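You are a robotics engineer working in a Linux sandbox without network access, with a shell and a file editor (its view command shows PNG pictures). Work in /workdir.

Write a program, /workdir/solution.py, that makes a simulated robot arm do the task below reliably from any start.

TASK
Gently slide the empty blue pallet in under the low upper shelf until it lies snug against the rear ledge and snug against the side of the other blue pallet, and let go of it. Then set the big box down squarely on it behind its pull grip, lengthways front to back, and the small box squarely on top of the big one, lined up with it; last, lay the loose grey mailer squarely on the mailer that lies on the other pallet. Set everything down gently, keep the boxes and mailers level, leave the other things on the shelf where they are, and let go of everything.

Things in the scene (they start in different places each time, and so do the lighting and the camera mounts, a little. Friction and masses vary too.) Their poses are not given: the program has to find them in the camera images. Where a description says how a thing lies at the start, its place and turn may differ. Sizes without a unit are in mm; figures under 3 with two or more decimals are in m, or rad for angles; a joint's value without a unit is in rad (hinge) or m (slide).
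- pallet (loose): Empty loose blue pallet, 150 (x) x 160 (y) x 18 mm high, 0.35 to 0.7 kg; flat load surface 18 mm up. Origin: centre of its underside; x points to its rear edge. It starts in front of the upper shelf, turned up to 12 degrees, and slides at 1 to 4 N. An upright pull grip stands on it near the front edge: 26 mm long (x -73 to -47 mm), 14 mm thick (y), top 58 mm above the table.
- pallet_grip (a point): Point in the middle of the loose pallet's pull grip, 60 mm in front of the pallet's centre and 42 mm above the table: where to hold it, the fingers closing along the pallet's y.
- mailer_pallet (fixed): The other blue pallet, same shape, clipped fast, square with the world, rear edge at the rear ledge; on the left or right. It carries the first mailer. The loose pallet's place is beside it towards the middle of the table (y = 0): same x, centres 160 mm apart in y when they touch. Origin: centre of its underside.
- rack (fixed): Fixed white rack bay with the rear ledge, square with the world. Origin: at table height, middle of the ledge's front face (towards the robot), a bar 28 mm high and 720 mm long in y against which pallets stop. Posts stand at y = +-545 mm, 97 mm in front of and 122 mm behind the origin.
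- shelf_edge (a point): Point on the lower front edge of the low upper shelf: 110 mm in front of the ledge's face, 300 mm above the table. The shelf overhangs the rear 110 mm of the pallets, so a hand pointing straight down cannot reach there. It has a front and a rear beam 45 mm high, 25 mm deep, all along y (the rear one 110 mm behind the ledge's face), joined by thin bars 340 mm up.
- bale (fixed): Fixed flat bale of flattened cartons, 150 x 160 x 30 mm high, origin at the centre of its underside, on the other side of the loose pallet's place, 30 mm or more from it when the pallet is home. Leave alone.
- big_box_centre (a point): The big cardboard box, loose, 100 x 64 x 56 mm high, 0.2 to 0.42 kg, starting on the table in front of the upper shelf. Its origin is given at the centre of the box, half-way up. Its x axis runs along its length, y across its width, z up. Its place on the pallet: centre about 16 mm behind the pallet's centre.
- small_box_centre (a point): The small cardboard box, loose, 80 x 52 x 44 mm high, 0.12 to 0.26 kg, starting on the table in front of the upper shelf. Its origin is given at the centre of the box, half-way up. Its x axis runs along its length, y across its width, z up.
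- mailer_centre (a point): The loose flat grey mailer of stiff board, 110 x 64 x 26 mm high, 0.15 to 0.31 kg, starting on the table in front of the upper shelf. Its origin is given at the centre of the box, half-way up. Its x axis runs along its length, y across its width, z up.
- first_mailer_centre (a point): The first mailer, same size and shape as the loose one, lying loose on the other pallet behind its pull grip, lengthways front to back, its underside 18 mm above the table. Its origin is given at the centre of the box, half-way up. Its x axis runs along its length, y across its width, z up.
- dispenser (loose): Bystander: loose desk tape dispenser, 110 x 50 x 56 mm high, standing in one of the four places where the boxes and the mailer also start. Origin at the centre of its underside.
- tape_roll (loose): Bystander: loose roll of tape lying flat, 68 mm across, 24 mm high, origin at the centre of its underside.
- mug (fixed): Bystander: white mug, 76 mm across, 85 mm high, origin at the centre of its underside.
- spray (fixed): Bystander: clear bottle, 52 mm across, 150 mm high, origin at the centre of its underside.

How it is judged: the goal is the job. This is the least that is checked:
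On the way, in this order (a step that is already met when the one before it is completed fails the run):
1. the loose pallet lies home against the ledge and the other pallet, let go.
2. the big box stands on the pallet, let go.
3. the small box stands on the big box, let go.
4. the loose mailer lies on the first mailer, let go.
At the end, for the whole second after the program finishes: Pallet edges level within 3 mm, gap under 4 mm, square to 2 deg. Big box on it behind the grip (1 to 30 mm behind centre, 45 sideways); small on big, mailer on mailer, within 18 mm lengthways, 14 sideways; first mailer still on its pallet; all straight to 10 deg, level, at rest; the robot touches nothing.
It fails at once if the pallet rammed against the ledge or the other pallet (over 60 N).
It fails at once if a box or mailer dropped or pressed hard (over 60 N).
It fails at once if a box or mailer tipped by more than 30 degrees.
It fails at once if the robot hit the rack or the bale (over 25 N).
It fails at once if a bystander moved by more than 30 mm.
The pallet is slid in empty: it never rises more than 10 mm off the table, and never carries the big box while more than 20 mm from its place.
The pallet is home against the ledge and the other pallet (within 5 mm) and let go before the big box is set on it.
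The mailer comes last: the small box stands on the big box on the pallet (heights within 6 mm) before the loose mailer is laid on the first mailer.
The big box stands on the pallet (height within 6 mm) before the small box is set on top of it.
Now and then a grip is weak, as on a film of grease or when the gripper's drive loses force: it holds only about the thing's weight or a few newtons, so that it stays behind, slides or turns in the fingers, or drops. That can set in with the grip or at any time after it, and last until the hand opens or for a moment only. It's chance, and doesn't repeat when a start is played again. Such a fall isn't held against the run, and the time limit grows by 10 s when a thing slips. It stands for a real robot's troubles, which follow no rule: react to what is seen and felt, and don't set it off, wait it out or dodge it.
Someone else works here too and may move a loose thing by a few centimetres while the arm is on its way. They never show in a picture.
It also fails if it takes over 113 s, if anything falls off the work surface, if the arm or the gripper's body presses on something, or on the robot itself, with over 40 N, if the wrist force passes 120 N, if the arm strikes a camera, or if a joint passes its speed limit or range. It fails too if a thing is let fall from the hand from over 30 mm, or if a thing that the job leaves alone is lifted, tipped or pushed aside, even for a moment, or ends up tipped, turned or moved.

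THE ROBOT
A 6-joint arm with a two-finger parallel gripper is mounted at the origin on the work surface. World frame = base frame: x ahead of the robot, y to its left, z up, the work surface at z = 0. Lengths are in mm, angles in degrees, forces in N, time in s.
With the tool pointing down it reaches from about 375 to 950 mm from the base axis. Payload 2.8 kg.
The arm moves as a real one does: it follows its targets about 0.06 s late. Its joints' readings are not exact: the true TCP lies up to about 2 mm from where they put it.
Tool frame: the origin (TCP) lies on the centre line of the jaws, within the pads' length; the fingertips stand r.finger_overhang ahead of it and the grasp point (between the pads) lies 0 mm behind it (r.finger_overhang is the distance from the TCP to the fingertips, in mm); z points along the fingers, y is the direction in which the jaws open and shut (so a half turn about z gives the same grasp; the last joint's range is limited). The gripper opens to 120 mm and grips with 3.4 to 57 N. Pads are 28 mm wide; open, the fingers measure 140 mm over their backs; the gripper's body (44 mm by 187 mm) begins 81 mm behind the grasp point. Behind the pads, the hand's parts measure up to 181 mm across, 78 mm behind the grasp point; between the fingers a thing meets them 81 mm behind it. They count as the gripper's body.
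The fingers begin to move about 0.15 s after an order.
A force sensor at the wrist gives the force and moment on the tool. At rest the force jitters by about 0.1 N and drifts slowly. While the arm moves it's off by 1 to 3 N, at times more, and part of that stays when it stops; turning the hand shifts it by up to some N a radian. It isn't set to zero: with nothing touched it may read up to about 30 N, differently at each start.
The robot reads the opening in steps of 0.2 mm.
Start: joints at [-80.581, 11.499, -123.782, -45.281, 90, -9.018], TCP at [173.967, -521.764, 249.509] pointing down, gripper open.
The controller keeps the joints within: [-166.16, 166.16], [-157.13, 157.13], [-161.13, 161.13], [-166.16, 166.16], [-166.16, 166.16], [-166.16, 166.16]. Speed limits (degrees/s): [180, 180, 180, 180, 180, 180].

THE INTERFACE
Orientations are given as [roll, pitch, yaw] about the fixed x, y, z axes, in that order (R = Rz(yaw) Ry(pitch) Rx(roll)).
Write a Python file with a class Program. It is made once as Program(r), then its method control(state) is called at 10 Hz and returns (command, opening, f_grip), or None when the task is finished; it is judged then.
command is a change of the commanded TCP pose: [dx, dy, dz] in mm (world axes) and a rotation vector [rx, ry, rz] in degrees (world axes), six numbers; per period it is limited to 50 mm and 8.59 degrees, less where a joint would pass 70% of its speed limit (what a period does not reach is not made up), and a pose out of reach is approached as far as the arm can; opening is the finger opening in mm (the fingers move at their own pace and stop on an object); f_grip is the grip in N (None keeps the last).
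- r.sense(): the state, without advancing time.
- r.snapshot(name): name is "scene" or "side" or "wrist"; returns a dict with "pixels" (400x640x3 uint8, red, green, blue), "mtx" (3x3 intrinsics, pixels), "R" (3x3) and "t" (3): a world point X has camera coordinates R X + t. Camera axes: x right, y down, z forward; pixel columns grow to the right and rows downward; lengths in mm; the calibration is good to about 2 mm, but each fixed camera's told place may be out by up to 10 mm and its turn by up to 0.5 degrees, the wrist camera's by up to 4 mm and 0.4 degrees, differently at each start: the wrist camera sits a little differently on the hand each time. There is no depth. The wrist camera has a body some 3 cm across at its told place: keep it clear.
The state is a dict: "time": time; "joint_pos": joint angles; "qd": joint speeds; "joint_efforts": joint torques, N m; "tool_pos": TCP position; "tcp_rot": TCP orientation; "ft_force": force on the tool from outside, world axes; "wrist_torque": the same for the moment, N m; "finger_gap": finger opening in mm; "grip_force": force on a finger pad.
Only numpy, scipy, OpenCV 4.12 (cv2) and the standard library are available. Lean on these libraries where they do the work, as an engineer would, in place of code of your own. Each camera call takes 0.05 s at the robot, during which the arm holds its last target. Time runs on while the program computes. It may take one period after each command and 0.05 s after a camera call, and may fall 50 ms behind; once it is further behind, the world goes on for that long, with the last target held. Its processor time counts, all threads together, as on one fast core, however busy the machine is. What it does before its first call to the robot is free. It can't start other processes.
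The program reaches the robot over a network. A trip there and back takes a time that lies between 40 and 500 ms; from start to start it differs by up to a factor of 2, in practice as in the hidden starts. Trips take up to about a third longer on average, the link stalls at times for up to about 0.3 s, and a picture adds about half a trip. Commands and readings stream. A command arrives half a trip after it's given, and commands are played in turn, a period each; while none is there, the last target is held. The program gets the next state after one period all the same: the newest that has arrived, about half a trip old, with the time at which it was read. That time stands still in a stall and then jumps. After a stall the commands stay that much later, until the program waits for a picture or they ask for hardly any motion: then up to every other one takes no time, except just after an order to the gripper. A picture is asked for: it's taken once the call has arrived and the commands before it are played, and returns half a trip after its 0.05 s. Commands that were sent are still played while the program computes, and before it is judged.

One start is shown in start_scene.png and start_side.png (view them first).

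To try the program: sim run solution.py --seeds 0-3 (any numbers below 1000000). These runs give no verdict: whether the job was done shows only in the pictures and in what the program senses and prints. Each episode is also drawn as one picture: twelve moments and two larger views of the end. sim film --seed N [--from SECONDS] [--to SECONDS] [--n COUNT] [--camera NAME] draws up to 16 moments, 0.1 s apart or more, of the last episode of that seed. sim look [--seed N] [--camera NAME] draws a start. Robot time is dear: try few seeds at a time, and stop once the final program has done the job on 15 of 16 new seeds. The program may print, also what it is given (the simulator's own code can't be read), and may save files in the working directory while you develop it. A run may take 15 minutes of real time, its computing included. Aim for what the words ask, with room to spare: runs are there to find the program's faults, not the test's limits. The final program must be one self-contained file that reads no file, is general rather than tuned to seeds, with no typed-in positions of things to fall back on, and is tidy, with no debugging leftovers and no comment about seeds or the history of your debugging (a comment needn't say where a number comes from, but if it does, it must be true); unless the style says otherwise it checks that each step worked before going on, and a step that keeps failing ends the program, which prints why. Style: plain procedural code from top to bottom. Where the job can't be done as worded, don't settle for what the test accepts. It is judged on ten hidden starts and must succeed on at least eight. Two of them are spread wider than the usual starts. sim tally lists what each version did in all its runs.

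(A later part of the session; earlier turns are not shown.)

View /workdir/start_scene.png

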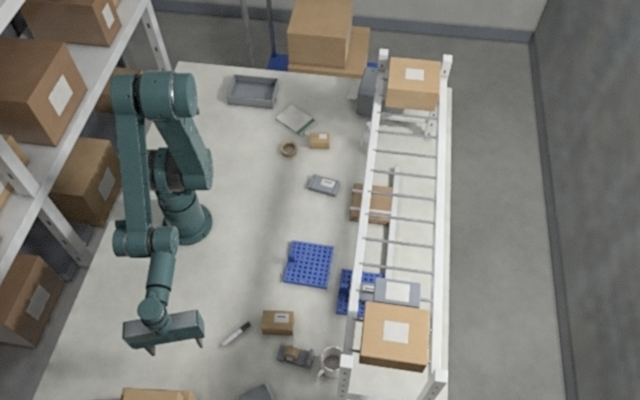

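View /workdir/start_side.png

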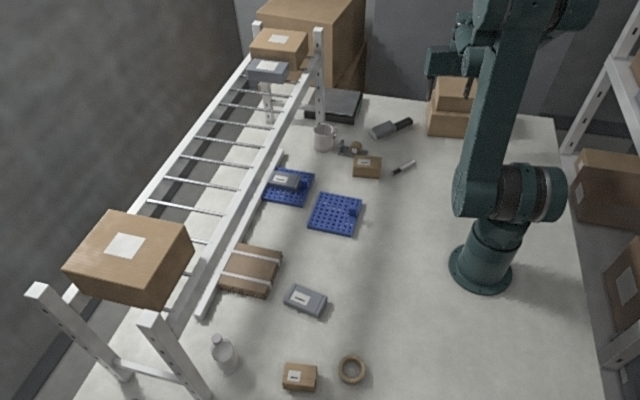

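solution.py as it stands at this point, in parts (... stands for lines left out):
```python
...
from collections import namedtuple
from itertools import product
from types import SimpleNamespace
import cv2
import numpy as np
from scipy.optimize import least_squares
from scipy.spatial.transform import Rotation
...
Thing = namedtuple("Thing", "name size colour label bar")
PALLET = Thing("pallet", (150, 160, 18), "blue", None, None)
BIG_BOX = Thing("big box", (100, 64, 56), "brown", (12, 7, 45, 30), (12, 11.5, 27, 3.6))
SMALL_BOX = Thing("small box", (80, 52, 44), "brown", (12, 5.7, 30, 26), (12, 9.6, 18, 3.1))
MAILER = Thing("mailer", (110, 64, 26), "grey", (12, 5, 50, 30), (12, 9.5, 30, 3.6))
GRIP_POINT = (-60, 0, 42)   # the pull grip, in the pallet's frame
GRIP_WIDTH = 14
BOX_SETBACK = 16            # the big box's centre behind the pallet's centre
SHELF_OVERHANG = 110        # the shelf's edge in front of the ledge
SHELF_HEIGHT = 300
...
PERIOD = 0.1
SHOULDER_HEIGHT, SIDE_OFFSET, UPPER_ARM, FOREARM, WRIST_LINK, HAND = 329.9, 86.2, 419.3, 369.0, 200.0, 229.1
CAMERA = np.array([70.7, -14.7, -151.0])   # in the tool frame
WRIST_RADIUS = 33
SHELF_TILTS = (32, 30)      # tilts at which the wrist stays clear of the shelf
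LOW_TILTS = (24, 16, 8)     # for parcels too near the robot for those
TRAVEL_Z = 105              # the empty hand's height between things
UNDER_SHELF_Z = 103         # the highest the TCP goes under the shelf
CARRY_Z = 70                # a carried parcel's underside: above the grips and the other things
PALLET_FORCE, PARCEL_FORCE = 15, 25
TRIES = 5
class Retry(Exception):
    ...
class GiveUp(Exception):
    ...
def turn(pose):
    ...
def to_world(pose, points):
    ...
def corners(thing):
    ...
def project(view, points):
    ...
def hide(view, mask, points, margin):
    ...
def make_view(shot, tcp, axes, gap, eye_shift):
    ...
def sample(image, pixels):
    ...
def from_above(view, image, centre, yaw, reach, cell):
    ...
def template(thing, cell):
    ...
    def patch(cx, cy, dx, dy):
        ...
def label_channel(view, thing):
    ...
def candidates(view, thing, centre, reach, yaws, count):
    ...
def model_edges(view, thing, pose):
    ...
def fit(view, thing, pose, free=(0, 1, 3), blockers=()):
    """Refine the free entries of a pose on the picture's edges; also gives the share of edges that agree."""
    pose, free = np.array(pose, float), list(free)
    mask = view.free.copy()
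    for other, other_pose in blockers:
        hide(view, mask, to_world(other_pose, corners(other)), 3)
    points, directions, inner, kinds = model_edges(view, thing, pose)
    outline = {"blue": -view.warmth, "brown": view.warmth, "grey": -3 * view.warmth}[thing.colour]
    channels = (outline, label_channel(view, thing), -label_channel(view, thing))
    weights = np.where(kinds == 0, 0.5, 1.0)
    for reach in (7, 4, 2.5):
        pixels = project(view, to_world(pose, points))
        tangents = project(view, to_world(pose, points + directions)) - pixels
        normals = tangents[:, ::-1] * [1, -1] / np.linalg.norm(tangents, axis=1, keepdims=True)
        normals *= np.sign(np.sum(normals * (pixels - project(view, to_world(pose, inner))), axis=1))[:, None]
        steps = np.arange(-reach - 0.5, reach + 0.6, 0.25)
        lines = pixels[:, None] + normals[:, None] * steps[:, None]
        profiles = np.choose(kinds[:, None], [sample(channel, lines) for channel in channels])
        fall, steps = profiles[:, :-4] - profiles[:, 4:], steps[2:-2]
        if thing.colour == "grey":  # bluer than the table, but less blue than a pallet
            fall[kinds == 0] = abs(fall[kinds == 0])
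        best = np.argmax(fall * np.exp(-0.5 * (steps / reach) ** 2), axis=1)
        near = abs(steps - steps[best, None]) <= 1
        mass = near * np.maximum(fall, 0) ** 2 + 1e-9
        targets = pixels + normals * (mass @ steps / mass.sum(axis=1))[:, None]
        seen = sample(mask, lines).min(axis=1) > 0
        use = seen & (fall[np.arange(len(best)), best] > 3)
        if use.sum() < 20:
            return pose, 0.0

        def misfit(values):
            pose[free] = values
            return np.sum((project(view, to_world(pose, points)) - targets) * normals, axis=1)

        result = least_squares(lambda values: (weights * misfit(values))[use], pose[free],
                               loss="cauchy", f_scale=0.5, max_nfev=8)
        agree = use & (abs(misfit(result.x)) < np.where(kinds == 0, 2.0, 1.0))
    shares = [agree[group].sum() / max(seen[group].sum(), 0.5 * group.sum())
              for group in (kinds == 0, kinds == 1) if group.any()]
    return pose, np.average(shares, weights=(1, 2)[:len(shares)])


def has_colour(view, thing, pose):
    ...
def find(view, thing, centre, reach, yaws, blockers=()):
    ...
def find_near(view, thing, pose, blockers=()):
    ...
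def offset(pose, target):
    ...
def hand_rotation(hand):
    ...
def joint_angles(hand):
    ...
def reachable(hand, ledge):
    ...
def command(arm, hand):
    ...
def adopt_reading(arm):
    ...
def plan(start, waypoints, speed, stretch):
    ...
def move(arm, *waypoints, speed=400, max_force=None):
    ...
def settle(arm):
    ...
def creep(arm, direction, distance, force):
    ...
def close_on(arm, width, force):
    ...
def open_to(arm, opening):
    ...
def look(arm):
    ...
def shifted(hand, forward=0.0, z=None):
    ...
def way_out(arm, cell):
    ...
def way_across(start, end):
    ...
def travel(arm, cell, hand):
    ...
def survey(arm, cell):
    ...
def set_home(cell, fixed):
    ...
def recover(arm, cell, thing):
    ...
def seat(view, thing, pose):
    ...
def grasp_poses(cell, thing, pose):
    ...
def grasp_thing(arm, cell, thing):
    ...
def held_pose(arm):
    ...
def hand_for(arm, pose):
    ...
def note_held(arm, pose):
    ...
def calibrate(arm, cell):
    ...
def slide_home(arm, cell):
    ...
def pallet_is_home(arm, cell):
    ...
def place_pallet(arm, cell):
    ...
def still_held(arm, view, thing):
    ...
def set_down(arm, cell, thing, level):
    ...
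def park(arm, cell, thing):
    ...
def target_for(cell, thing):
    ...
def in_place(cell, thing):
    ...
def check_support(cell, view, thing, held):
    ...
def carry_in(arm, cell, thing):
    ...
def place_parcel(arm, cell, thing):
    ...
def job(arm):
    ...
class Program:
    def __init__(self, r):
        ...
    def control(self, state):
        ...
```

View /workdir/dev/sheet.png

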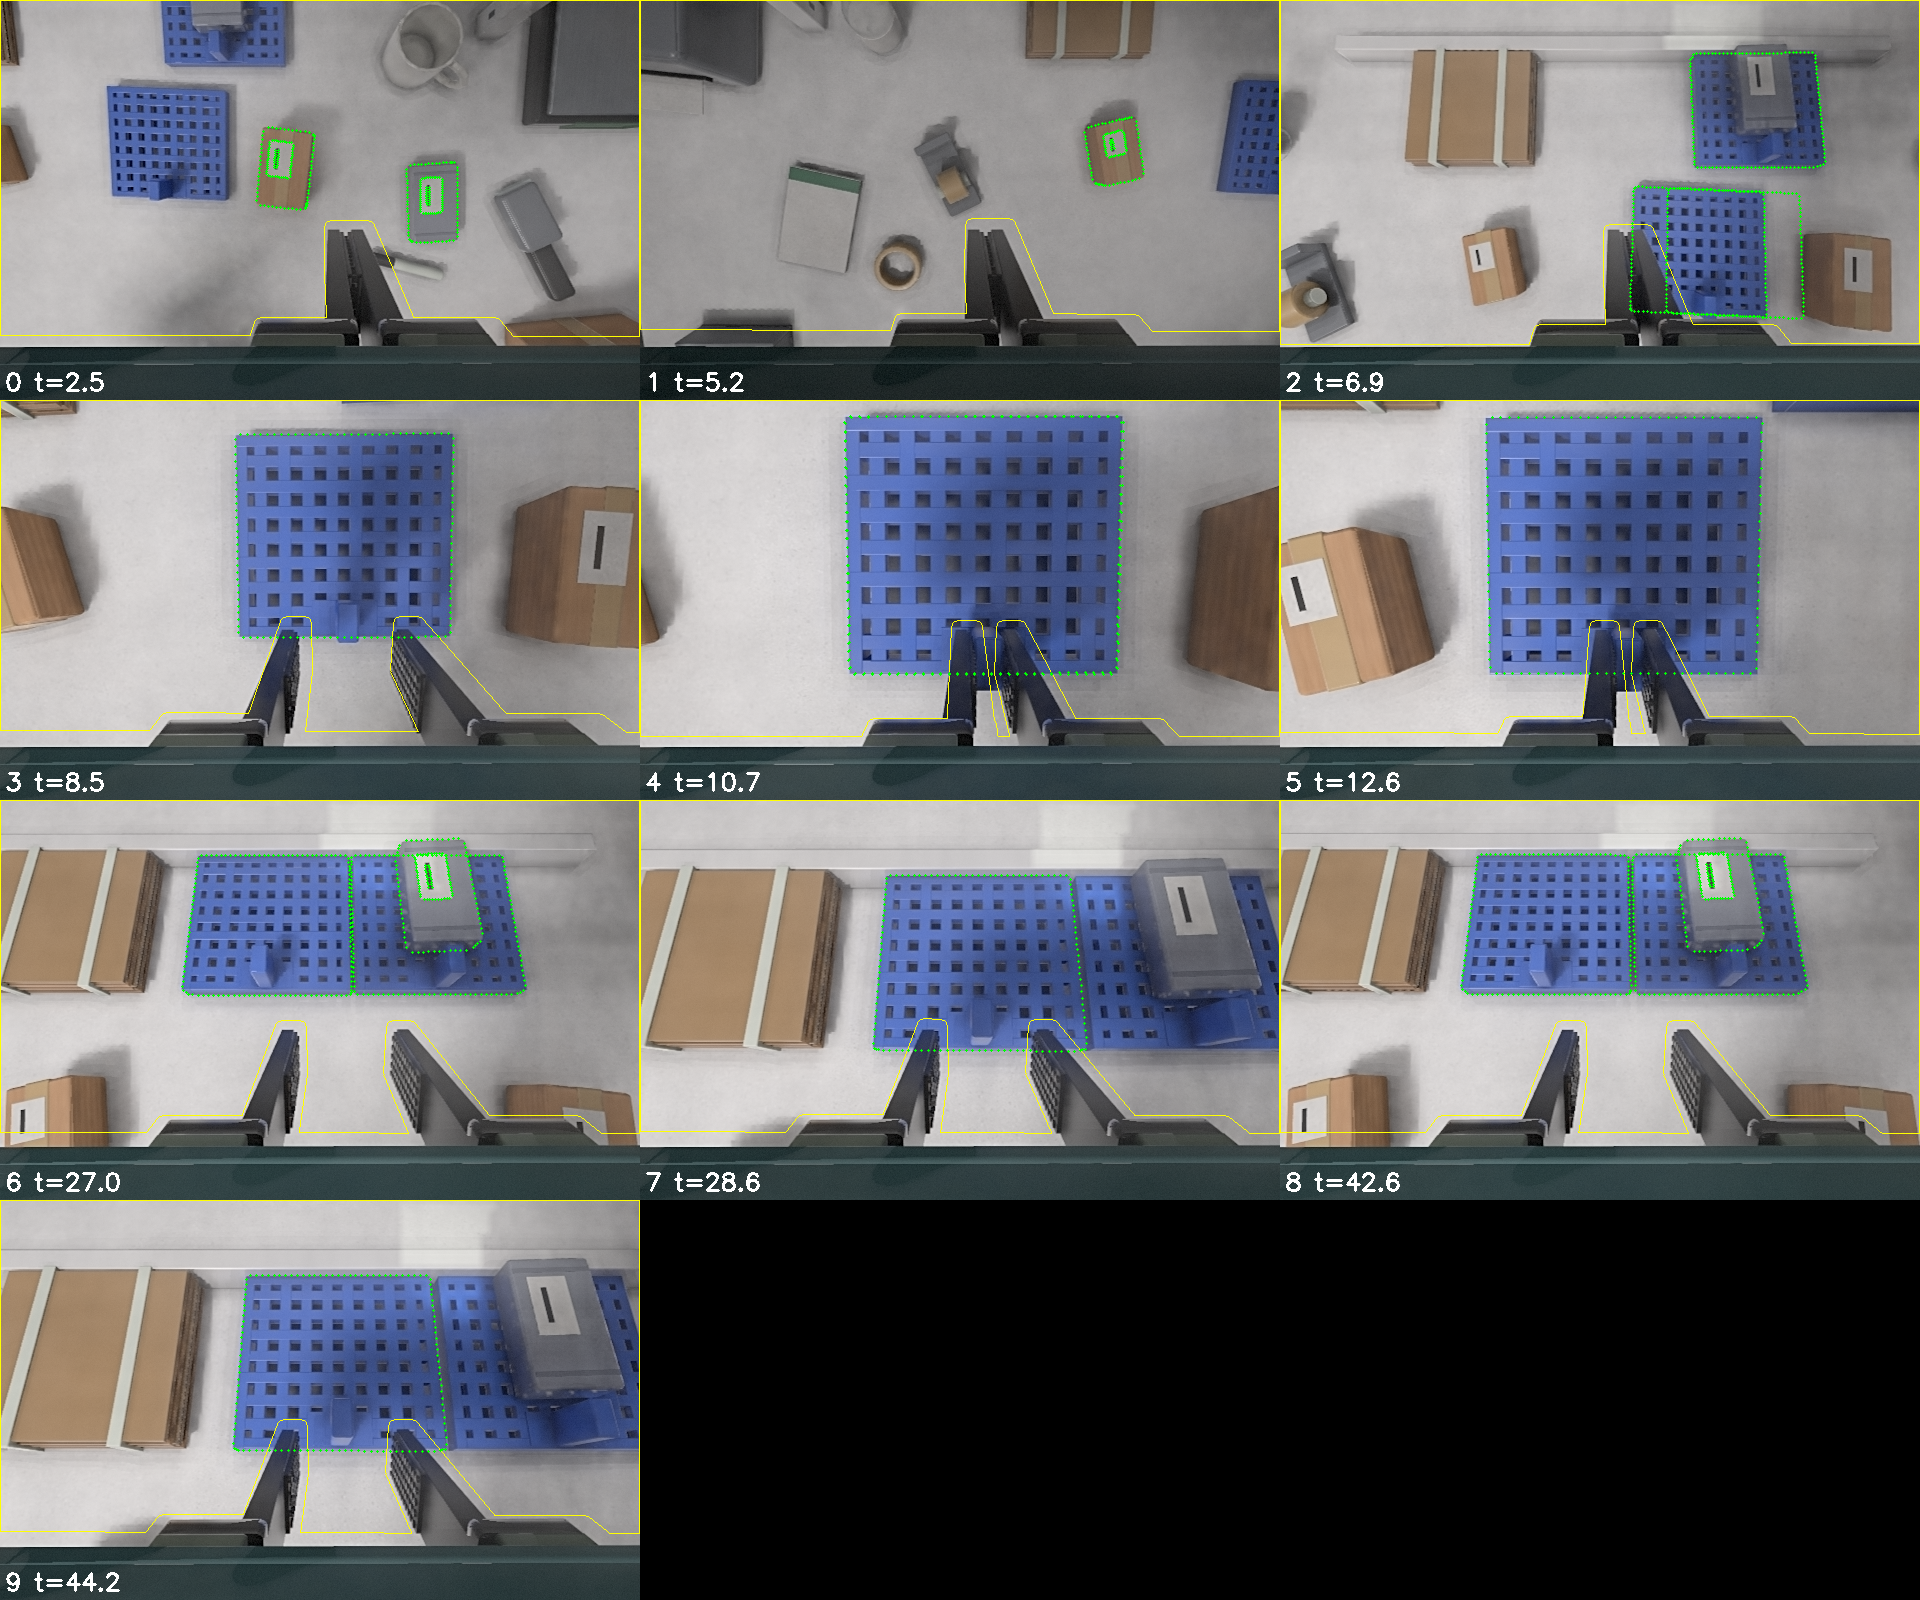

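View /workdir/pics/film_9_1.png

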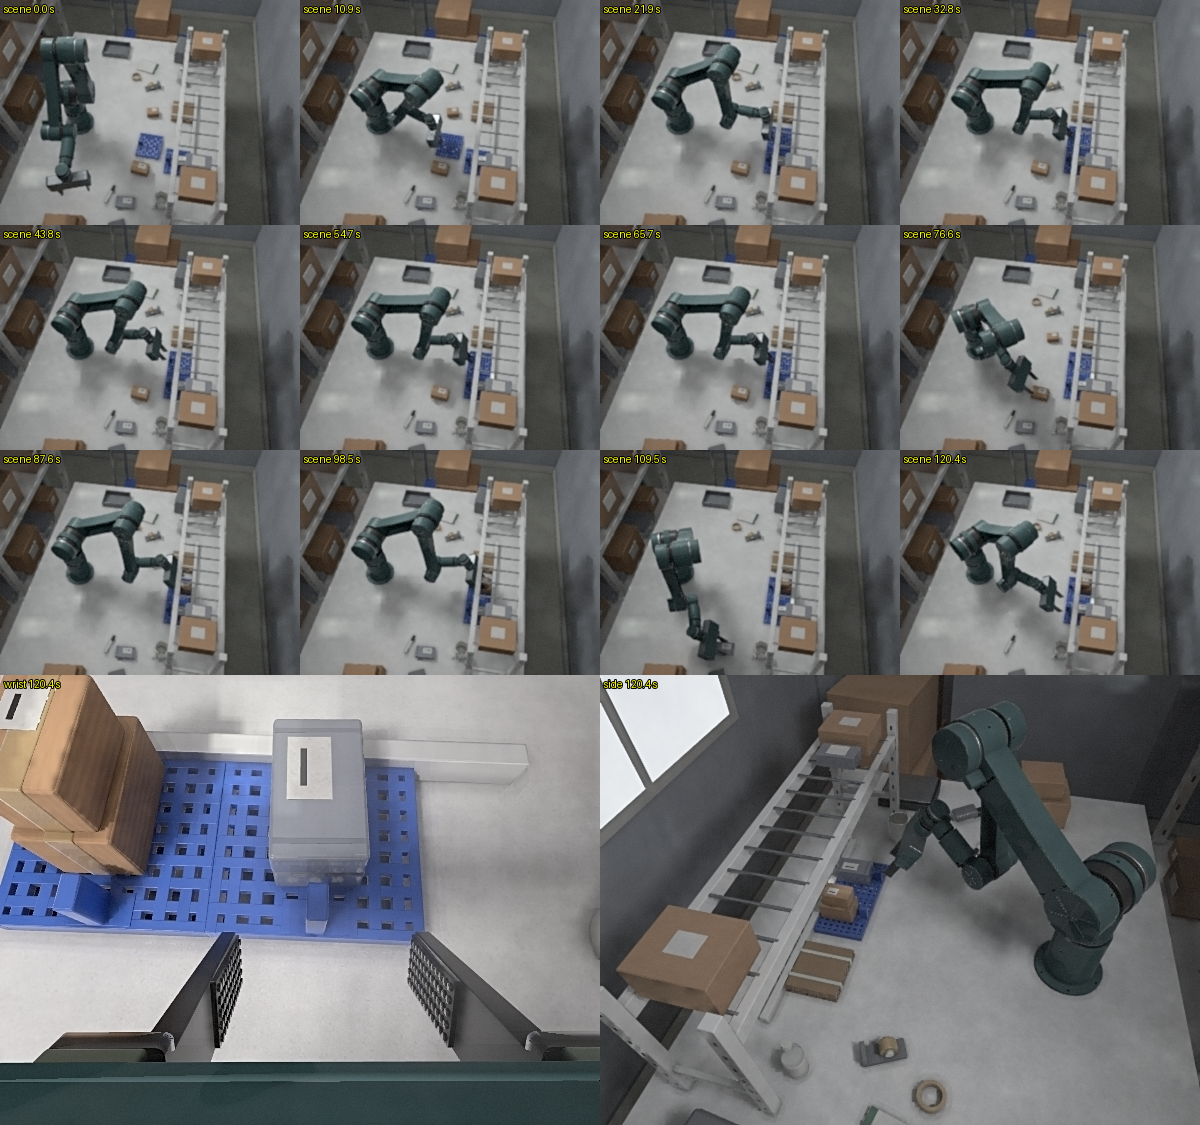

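```bash
cd /workdir; f=dev/log_2166483.pkl; python3 dev/show.py $f t 62.4 69 | cut -c1-6,34-| awk 'NR%2'; echo; python3 dev/show.py $f t 85 87| cut -c1-6,34-;  python3 dev/show.py $f t 98 101.6 | cut -c1-6,34-| awk 'NR%2';python3 dev/show.py $f f | tail -12; python3 dev/show.py $f i 76 120
cat > dev/t2.py <<'E'
import sys,pickle,numpy as np; sys.path[:0]=['.']
src=open('solution.py').read().replace("weights = np.where(kinds == 0, 0.5, 1.0)","weights = np.where(kinds == 0, W[0], 1.0)")
W=[0]; exec(src)
np.set_printoptions(precision=1,suppress=True,linewidth=190)
L=pickle.load(open(sys.argv[1],'rb')); T={t.name:t for t in (PALLET,BIG_BOX,SMALL_BOX,MAILER)}
for e in L['ev']:
    if tuple(e[4])==(0,1,2,4) and e[-1]>.6:
        t,shot,a=L['pics'][e[2]]; v=make_view(shot,*a); o=[]
        for w in (0,.15,.5):
            W[0]=w; p,q=fit(v,T[e[3]],e[5],e[4]); o+=[(p-np.r_[a[0],0,0,0])[[0,1,2,4]],round(q,2)]
        print(e[2],e[3],*o)
E
python3 dev/t2.py $f
```

View /workdir/dev/sheet.png

```text
62.44 p [597.9 -22.2  42.    0.   30. ] [-1.   2.1 -0.1] F [ 1.7 -3.  -1.6] gap 14.0 15.0
62.65 p [598.1 -22.2  42.    0.   30. ] [-1.3  2.1 -0.1] F [ 0.7 -1.7 -1.1] gap 14.0 15.0
62.85 p [598.1 -22.2  42.    0.   30. ] [-1.3  1.9 -0.1] F [ 0.7 -1.1 -0.8] gap 14.0 15.0
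63.05 p [598.1 -22.2  42.    0.   30. ] [-1.3  1.7 -0.1] F [ 0.2 -1.1 -0.6] gap 14.0 15.0
63.25 p [599.  -22.2  42.    0.   30. ] [-1.3  1.1 -0.2] F [-0.6 -1.5  1.3] gap 14.0 15.0
63.45 p [599.8 -22.2  42.    0.   30. ] [-1.3  0.8 -0.2] F [-1.3 -1.5  2.2] gap 14.0 15.0
63.65 p [600.3 -22.2  42.    0.   30. ] [-1.3  0.6 -0.6] F [-1.3 -1.3  2.7] gap 14.0 15.0
63.85 p [601.  -22.2  42.    0.   30. ] [-1.3  0.3 -1.1] F [-0.9 -1.1  2.5] gap 14.0 15.0
64.05 p [601.4 -22.2  42.    0.   30. ] [-1.3  0.1 -1.4] F [-1.1 -1.2  2.4] gap 14.0 15.0
64.24 p [601.8 -22.2  42.    0.   30. ] [-1.3 -0.2 -1.4] F [-0.2 -1.6 -1.3] gap 14.0 15.0
64.45 p [602.3 -22.2  42.    0.   30. ] [-1.3 -0.5 -1.4] F [ 0.2 -2.1 -4.1] gap 14.0 15.0
64.64 p [602.9 -22.2  42.    0.   30. ] [-1.3 -0.7 -0.9] F [ 0.5 -2.2 -4.6] gap 14.0 15.0
64.85 p [603.8 -22.2  42.    0.   30. ] [-1.3 -0.  -0.1] F [-0.  -2.6 -4.2] gap 14.0 15.0
65.04 p [604.7 -22.2  42.    0.   30. ] [-1.3  0.5 -0.2] F [-0.  -2.5 -4.5] gap 14.0 15.0
65.25 p [605.4 -22.2  42.    0.   30. ] [-1.3  0.6 -0.2] F [-1.2 -2.  -4.4] gap 14.0 15.0
65.45 p [606.3 -22.2  42.    0.   30. ] [-1.3  0.8  0.2] F [-3.1 -1.4 -2.2] gap 14.0 15.0
65.65 p [607.5 -22.2  42.    0.   30. ] [-1.3  0.8  0.6] F [-3.3 -1.2 -0.4] gap 14.0 15.0
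65.85 p [608.7 -22.2  42.    0.   30. ] [-1.3  0.8  0.7] F [-3.4 -1.5  0.8] gap 14.0 15.0
66.05 p [609.5 -22.2  42.    0.   30. ] [-1.   0.8  0.5] F [-2.9 -2.4  1.1] gap 14.0 15.0
66.25 p [609.5 -22.2  42.    0.   30. ] [0.1 0.8 0.2] F [-2.5 -1.8  0.9] gap 14.0 15.0
66.45 p [609.5 -22.9  42.    0.   30. ] [0.3 1.5 0.2] F [-2.7 -2.2  1.4] gap 14.0 15.0
66.65 p [609.5 -24.   42.    0.   30. ] [0.3 2.6 0.2] F [-2.5 -2.2  1.5] gap 14.0 15.0
66.85 p [609.5 -24.   42.    0.   30. ] [0.3 2.6 0.1] F [-2.2 -2.4  1.8] gap 14.0 15.0
67.04 p [609.5 -24.   42.    0.   30. ] [0.3 2.6 0.1] F [-1.9 -2.5  2. ] gap 14.0 15.0
67.25 p [609.5 -24.   42.    0.   30. ] [0.3 2.6 0.1] F [-2.1 -0.5  2.3] gap 14.0 15.0
67.45 p [609.5 -24.8  42.    0.   30. ] [ 0.2  2.6 -0. ] F [-2.3 -0.3  1.6] gap 14.0 15.0
67.65 p [609.5 -25.8  42.    0.   30. ] [ 0.2  2.6 -0. ] F [-2.3 -0.1  1.7] gap 14.0 15.0
67.85 p [609.5 -26.9  42.    0.   30. ] [ 0.2  2.6 -0. ] F [-0.7 -0.1  1.4] gap 14.0 15.0
68.04 p [609.5 -28.3  42.    0.   30. ] [ 0.2  2.6 -0. ] F [-0.8 -0.1  1.6] gap 14.0 15.0
68.24 p [609.5 -29.3  42.    0.   30. ] [ 0.2  2.5 -0. ] F [-0.3 -0.8  1.3] gap 13.8 15.0
68.45 p [609.5 -30.6  42.    0.   30. ] [ 0.2  2.6 -0. ] F [-0.1 -0.4  0.2] gap 13.8 15.0
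68.65 p [609.5 -31.7  42.    0.   30. ] [ 0.2  2.6 -0.1] F [-0.2  0.3 -0.1] gap 14.0 15.0
68.85 p [609.5 -31.7  42.    0.   30. ] [ 0.2  2.6 -0.1] F [-0.1  2.8 -0.1] gap 14.0 15.0

85.06 e [678.9 -28.2  48.7   0.   32. ] [-0.1  1.1  0.6] F [ 0.2 -2.6 -3.5] gap 63.8 25.0
85.16 e [678.9 -28.2  48.7   0.   32. ] [ 0.   1.1 -0.4] F [ 0.2 -2.2 -3.5] gap 63.8 25.0
85.26 e [678.9 -28.2  48.7   0.   32. ] [ 0.2  1.1 -0.1] F [ 0.4 -2.2 -3. ] gap 63.8 25.0
85.36 p [678.9 -28.2  48.    0.   32. ] [0.1 1.1 0.5] F [ 0.2 -2.  -3.2] gap 63.8 25.0
85.46 p [678.9 -28.2  47.3   0.   32. ] [0.1 1.1 1.2] F [ 0.3 -2.2 -3.1] gap 63.8 25.0
85.56 p [678.9 -28.2  46.9   0.   32. ] [0.1 1.1 1.6] F [ 0.3 -2.3 -3. ] gap 63.8 25.0
85.65 p [678.9 -28.2  46.9   0.   32. ] [0.1 1.1 1.6] F [ 0.3 -2.  -3. ] gap 63.8 25.0
85.76 p [678.9 -28.2  46.3   0.   32. ] [0.3 1.  1.6] F [-0.2 -2.3 -2.9] gap 63.8 25.0
85.86 p [678.9 -28.2  45.7   0.   32. ] [0.3 1.1 1.6] F [ 0.  -2.1 -2.7] gap 63.8 25.0
85.96 p [678.9 -28.2  45.7   0.   32. ] [0.3 1.  1.6] F [-0.1 -2.1 -2.4] gap 63.8 25.0
86.06 p [678.9 -28.2  45.6   0.   32. ] [0.5 1.  1.6] F [-0.6 -2.2 -0.9] gap 63.8 25.0
86.16 p [678.9 -28.2  47.2   0.   32. ] [ 0.8  1.  -0. ] F [-1.3 -1.8  1.8] gap 63.8 25.0
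86.26 o [678.9 -28.2  47.2   0.   32. ] [ 0.8  1.  -0. ] F [-1.7 -1.9  2.6] gap 63.8 25.0
86.36 o [678.9 -28.2  47.2   0.   32. ] [ 0.8  1.  -0. ] F [-1.9 -1.8  3.6] gap 63.8 25.0
86.45 o [678.9 -28.2  47.2   0.   32. ] [ 0.8  1.  -0. ] F [-1.9 -1.7  3.2] gap 63.8 25.0
86.56 o [678.9 -28.2  47.2   0.   32. ] [ 0.8  1.  -0. ] F [-1.9 -1.6  3.4] gap 63.8 25.0
86.65 o [678.9 -28.2  47.2   0.   32. ] [ 0.2  1.  -1.2] F [-0.4 -3.4 -2.3] gap 76.9 0.0
86.75 8.2  50.4   0.   32. ] [ 0.4  1.  -4.2] F [-0.1 -2.8 -1. ] gap 81.4 0.0
86.85 8.2  59.4   0.   32. ] [  0.4   1.1 -13.5] F [ 0.4 -2.2 -1.1] gap 81.8 0.0
86.95 8.2  72.1   0.   32. ] [  0.2   1.1 -26.5] F [ 0.3 -2.3 -1.6] gap 82.1 0.0
98.08 e [675.5 -27.4 102.5  -0.7  30. ] [ 1.1  0.9 -0.7] F [ 0.8 -2.3 -2.8] gap 52.0 25.0
98.29 p [675.5 -27.4 101.8  -0.7  30. ] [ 0.4  1.  -0. ] F [ 0.6 -2.5 -3.1] gap 52.0 25.0
98.49 p [675.5 -27.4 100.7  -0.7  30. ] [0.1 1.1 1.1] F [ 0.4 -2.7 -2.9] gap 52.0 25.0
98.69 p [675.5 -27.4 100.7  -0.7  30. ] [0.4 1.  1.9] F [ 0.5 -2.  -3. ] gap 52.0 25.0
98.89 p [675.5 -27.4 100.6  -0.7  30. ] [0.1 0.8 1.1] F [ 0.4 -2.5 -2.9] gap 52.0 25.0
99.09 p [675.5 -27.4  99.9  -0.7  30. ] [-0.2  0.1  1.1] F [ 0.6 -2.4 -3.1] gap 52.0 25.0
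99.28 p [675.5 -27.4  98.7  -0.7  30. ] [-0.6  0.1  1. ] F [ 0.5 -2.4 -3.3] gap 52.0 25.0
99.49 p [675.5 -27.4  97.8  -0.7  30. ] [-0.9  0.1  1.1] F [ 0.8 -2.3 -3.3] gap 52.0 25.0
99.69 p [675.5 -27.4  97.1  -0.7  30. ] [-0.3  0.   1.1] F [ 0.5 -2.4 -3.6] gap 52.0 25.0
99.89 p [675.5 -27.4  96.   -0.7  30. ] [ 0.  -0.   1.1] F [ 0.9 -2.8 -3.4] gap 52.0 25.0
100.09ep [675.5 -27.4  95.7  -0.7  30. ] [ 0.2 -0.1  1.1] F [ 0.5 -2.5 -2.9] gap 52.0 25.0
100.29ep [675.5 -27.4  95.   -0.7  30. ] [ 0.2 -0.1  1.1] F [ 0.5 -2.2 -3. ] gap 52.0 25.0
100.48ep [675.5 -27.4  94.3  -0.7  30. ] [ 0.1 -0.1  1.1] F [ 0.4 -2.4 -3.1] gap 52.0 25.0
100.69ep [675.5 -27.4  93.9  -0.7  30. ] [ 0.3 -0.1  1.1] F [ 0.2 -2.1 -3.1] gap 52.0 25.0
100.89ep [675.5 -27.4  93.7  -0.7  30. ] [ 0.4 -0.1  1.1] F [-0.1 -2.  -1.9] gap 52.0 25.0
101.09ep [675.5 -27.4  95.3  -0.7  30. ] [ 0.4 -0.1 -0.5] F [-1.6 -2.4  1.5] gap 52.0 25.0
101.29to [675.5 -27.4  95.3  -0.7  30. ] [ 0.7 -0.2 -0.5] F [-1.3 -2.   1.2] gap 52.0 25.0
101.49to [675.5 -27.4  95.3  -0.7  30. ] [ 0.7 -0.2 -0.5] F [-1.4 -2.4  0.8] gap 52.0 25.0
90.31 18 small box 3 [464.5 139.9   0.   13.6   0.    0. ] d [ 0.5 -0.5  0.   0.6  0.   0. ] 1.0
93.58 19 small box 4 [465.  141.6  80.9  13.6  -0.5   0. ] d [ 0.5  1.7 -1.1  0.  -0.5  0. ] 0.89
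95.13 20 small box 4 [544.6 -24.3  79.9  -0.6  -2.1   0. ] d [ 0.2  1.7 -1.   0.  -1.6  0. ] 0.91
95.13 20 big box 3 [679.3 -27.5  18.   -0.7   0.    0. ] d [-0.1  0.1  0.  -0.   0.   0. ] 1.0
97.49 21 small box 4 [681.9 -26.   78.6  -0.6  -4.7   0. ] d [ 2.8  0.7 -1.   0.  -2.7  0. ] 0.93
103.72 22 small box 3 [675.8 -26.6  74.   -1.7   0.    0. ] d [ 0.5  0.8  0.  -1.   0.   0. ] 0.86
106.5 23 mailer 3 [ 398.4 -475.8    0.     3.9    0.     0. ] d [ 0.4 -0.8  0.   0.1  0.   0. ] 0.99
109.58 24 mailer 4 [ 397.6 -474.7   71.5    3.9    1.5    0. ] d [-0.8  1.1  1.5  0.   1.5  0. ] 0.89
112.41 25 mailer 4 [ 545.4 -191.4   71.4    2.5    1.2    0. ] d [ 0.1  1.5 -0.1  0.  -0.2  0. ] 0.94
112.41 25 mailer 3 [ 679.9 -187.3   18.     2.4    0.     0. ] d [-0.1 -0.2  0.  -0.1  0.   0. ] 0.99
114.16 26 mailer 4 [ 679.3 -185.9   73.3    2.4    2.7    0. ] d [-0.6  1.4  2.   0.   1.5  0. ] 0.89
118.95 27 mailer 3 [ 680.9 -186.1   44.     2.7    0.     0. ] d [ 1.1 -0.8  0.   0.3  0.   0. ] 0.98
14 big box [ -0.6   0.1 -27.9   0.8] 0.86 [ -0.7   0.1 -27.8   1. ] 0.86 [ -1.2   0.2 -27.5   1.5] 0.86
15 big box [ -1.9   1.4 -28.4   0.9] 0.93 [ -1.8   1.4 -28.4   0.8] 0.93 [ -2.    1.5 -28.3   1. ] 0.93
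16 big box [  0.1   0.2 -26.    0.5] 0.89 [  0.    0.2 -25.9   0.6] 0.89 [ -0.5   0.2 -25.7   1.1] 0.87
19 small box [  0.3   1.7 -21.5  -0.3] 0.83 [  0.6   1.7 -21.7  -0.6] 0.83 [  0.5   1.7 -21.6  -0.5] 0.89
20 small box [  1.    1.8 -22.5  -1.9] 0.88 [  3.9   1.6 -24.   -5.5] 0.91 [  1.1   1.7 -22.6  -2.1] 0.91
21 small box [  6.7   0.6 -24.9  -8.2] 0.86 [  5.8   0.6 -24.5  -7.1] 0.88 [  3.8   0.7 -23.6  -4.7] 0.93
24 mailer [ -0.1   1.2 -19.6  -0. ] 0.88 [ -0.3   1.2 -19.5   0.4] 0.87 [ -0.8   1.1 -19.    1.5] 0.89
25 mailer [  0.    1.5 -19.8  -0.2] 0.91 [ -0.2   1.5 -19.6   0.3] 0.94 [ -0.6   1.5 -19.2   1.2] 0.94
26 mailer [  0.1   1.5 -18.7   0. ] 0.9 [ -0.2   1.4 -18.4   0.6] 0.9 [ -1.2   1.4 -17.2   2.7] 0.89
```

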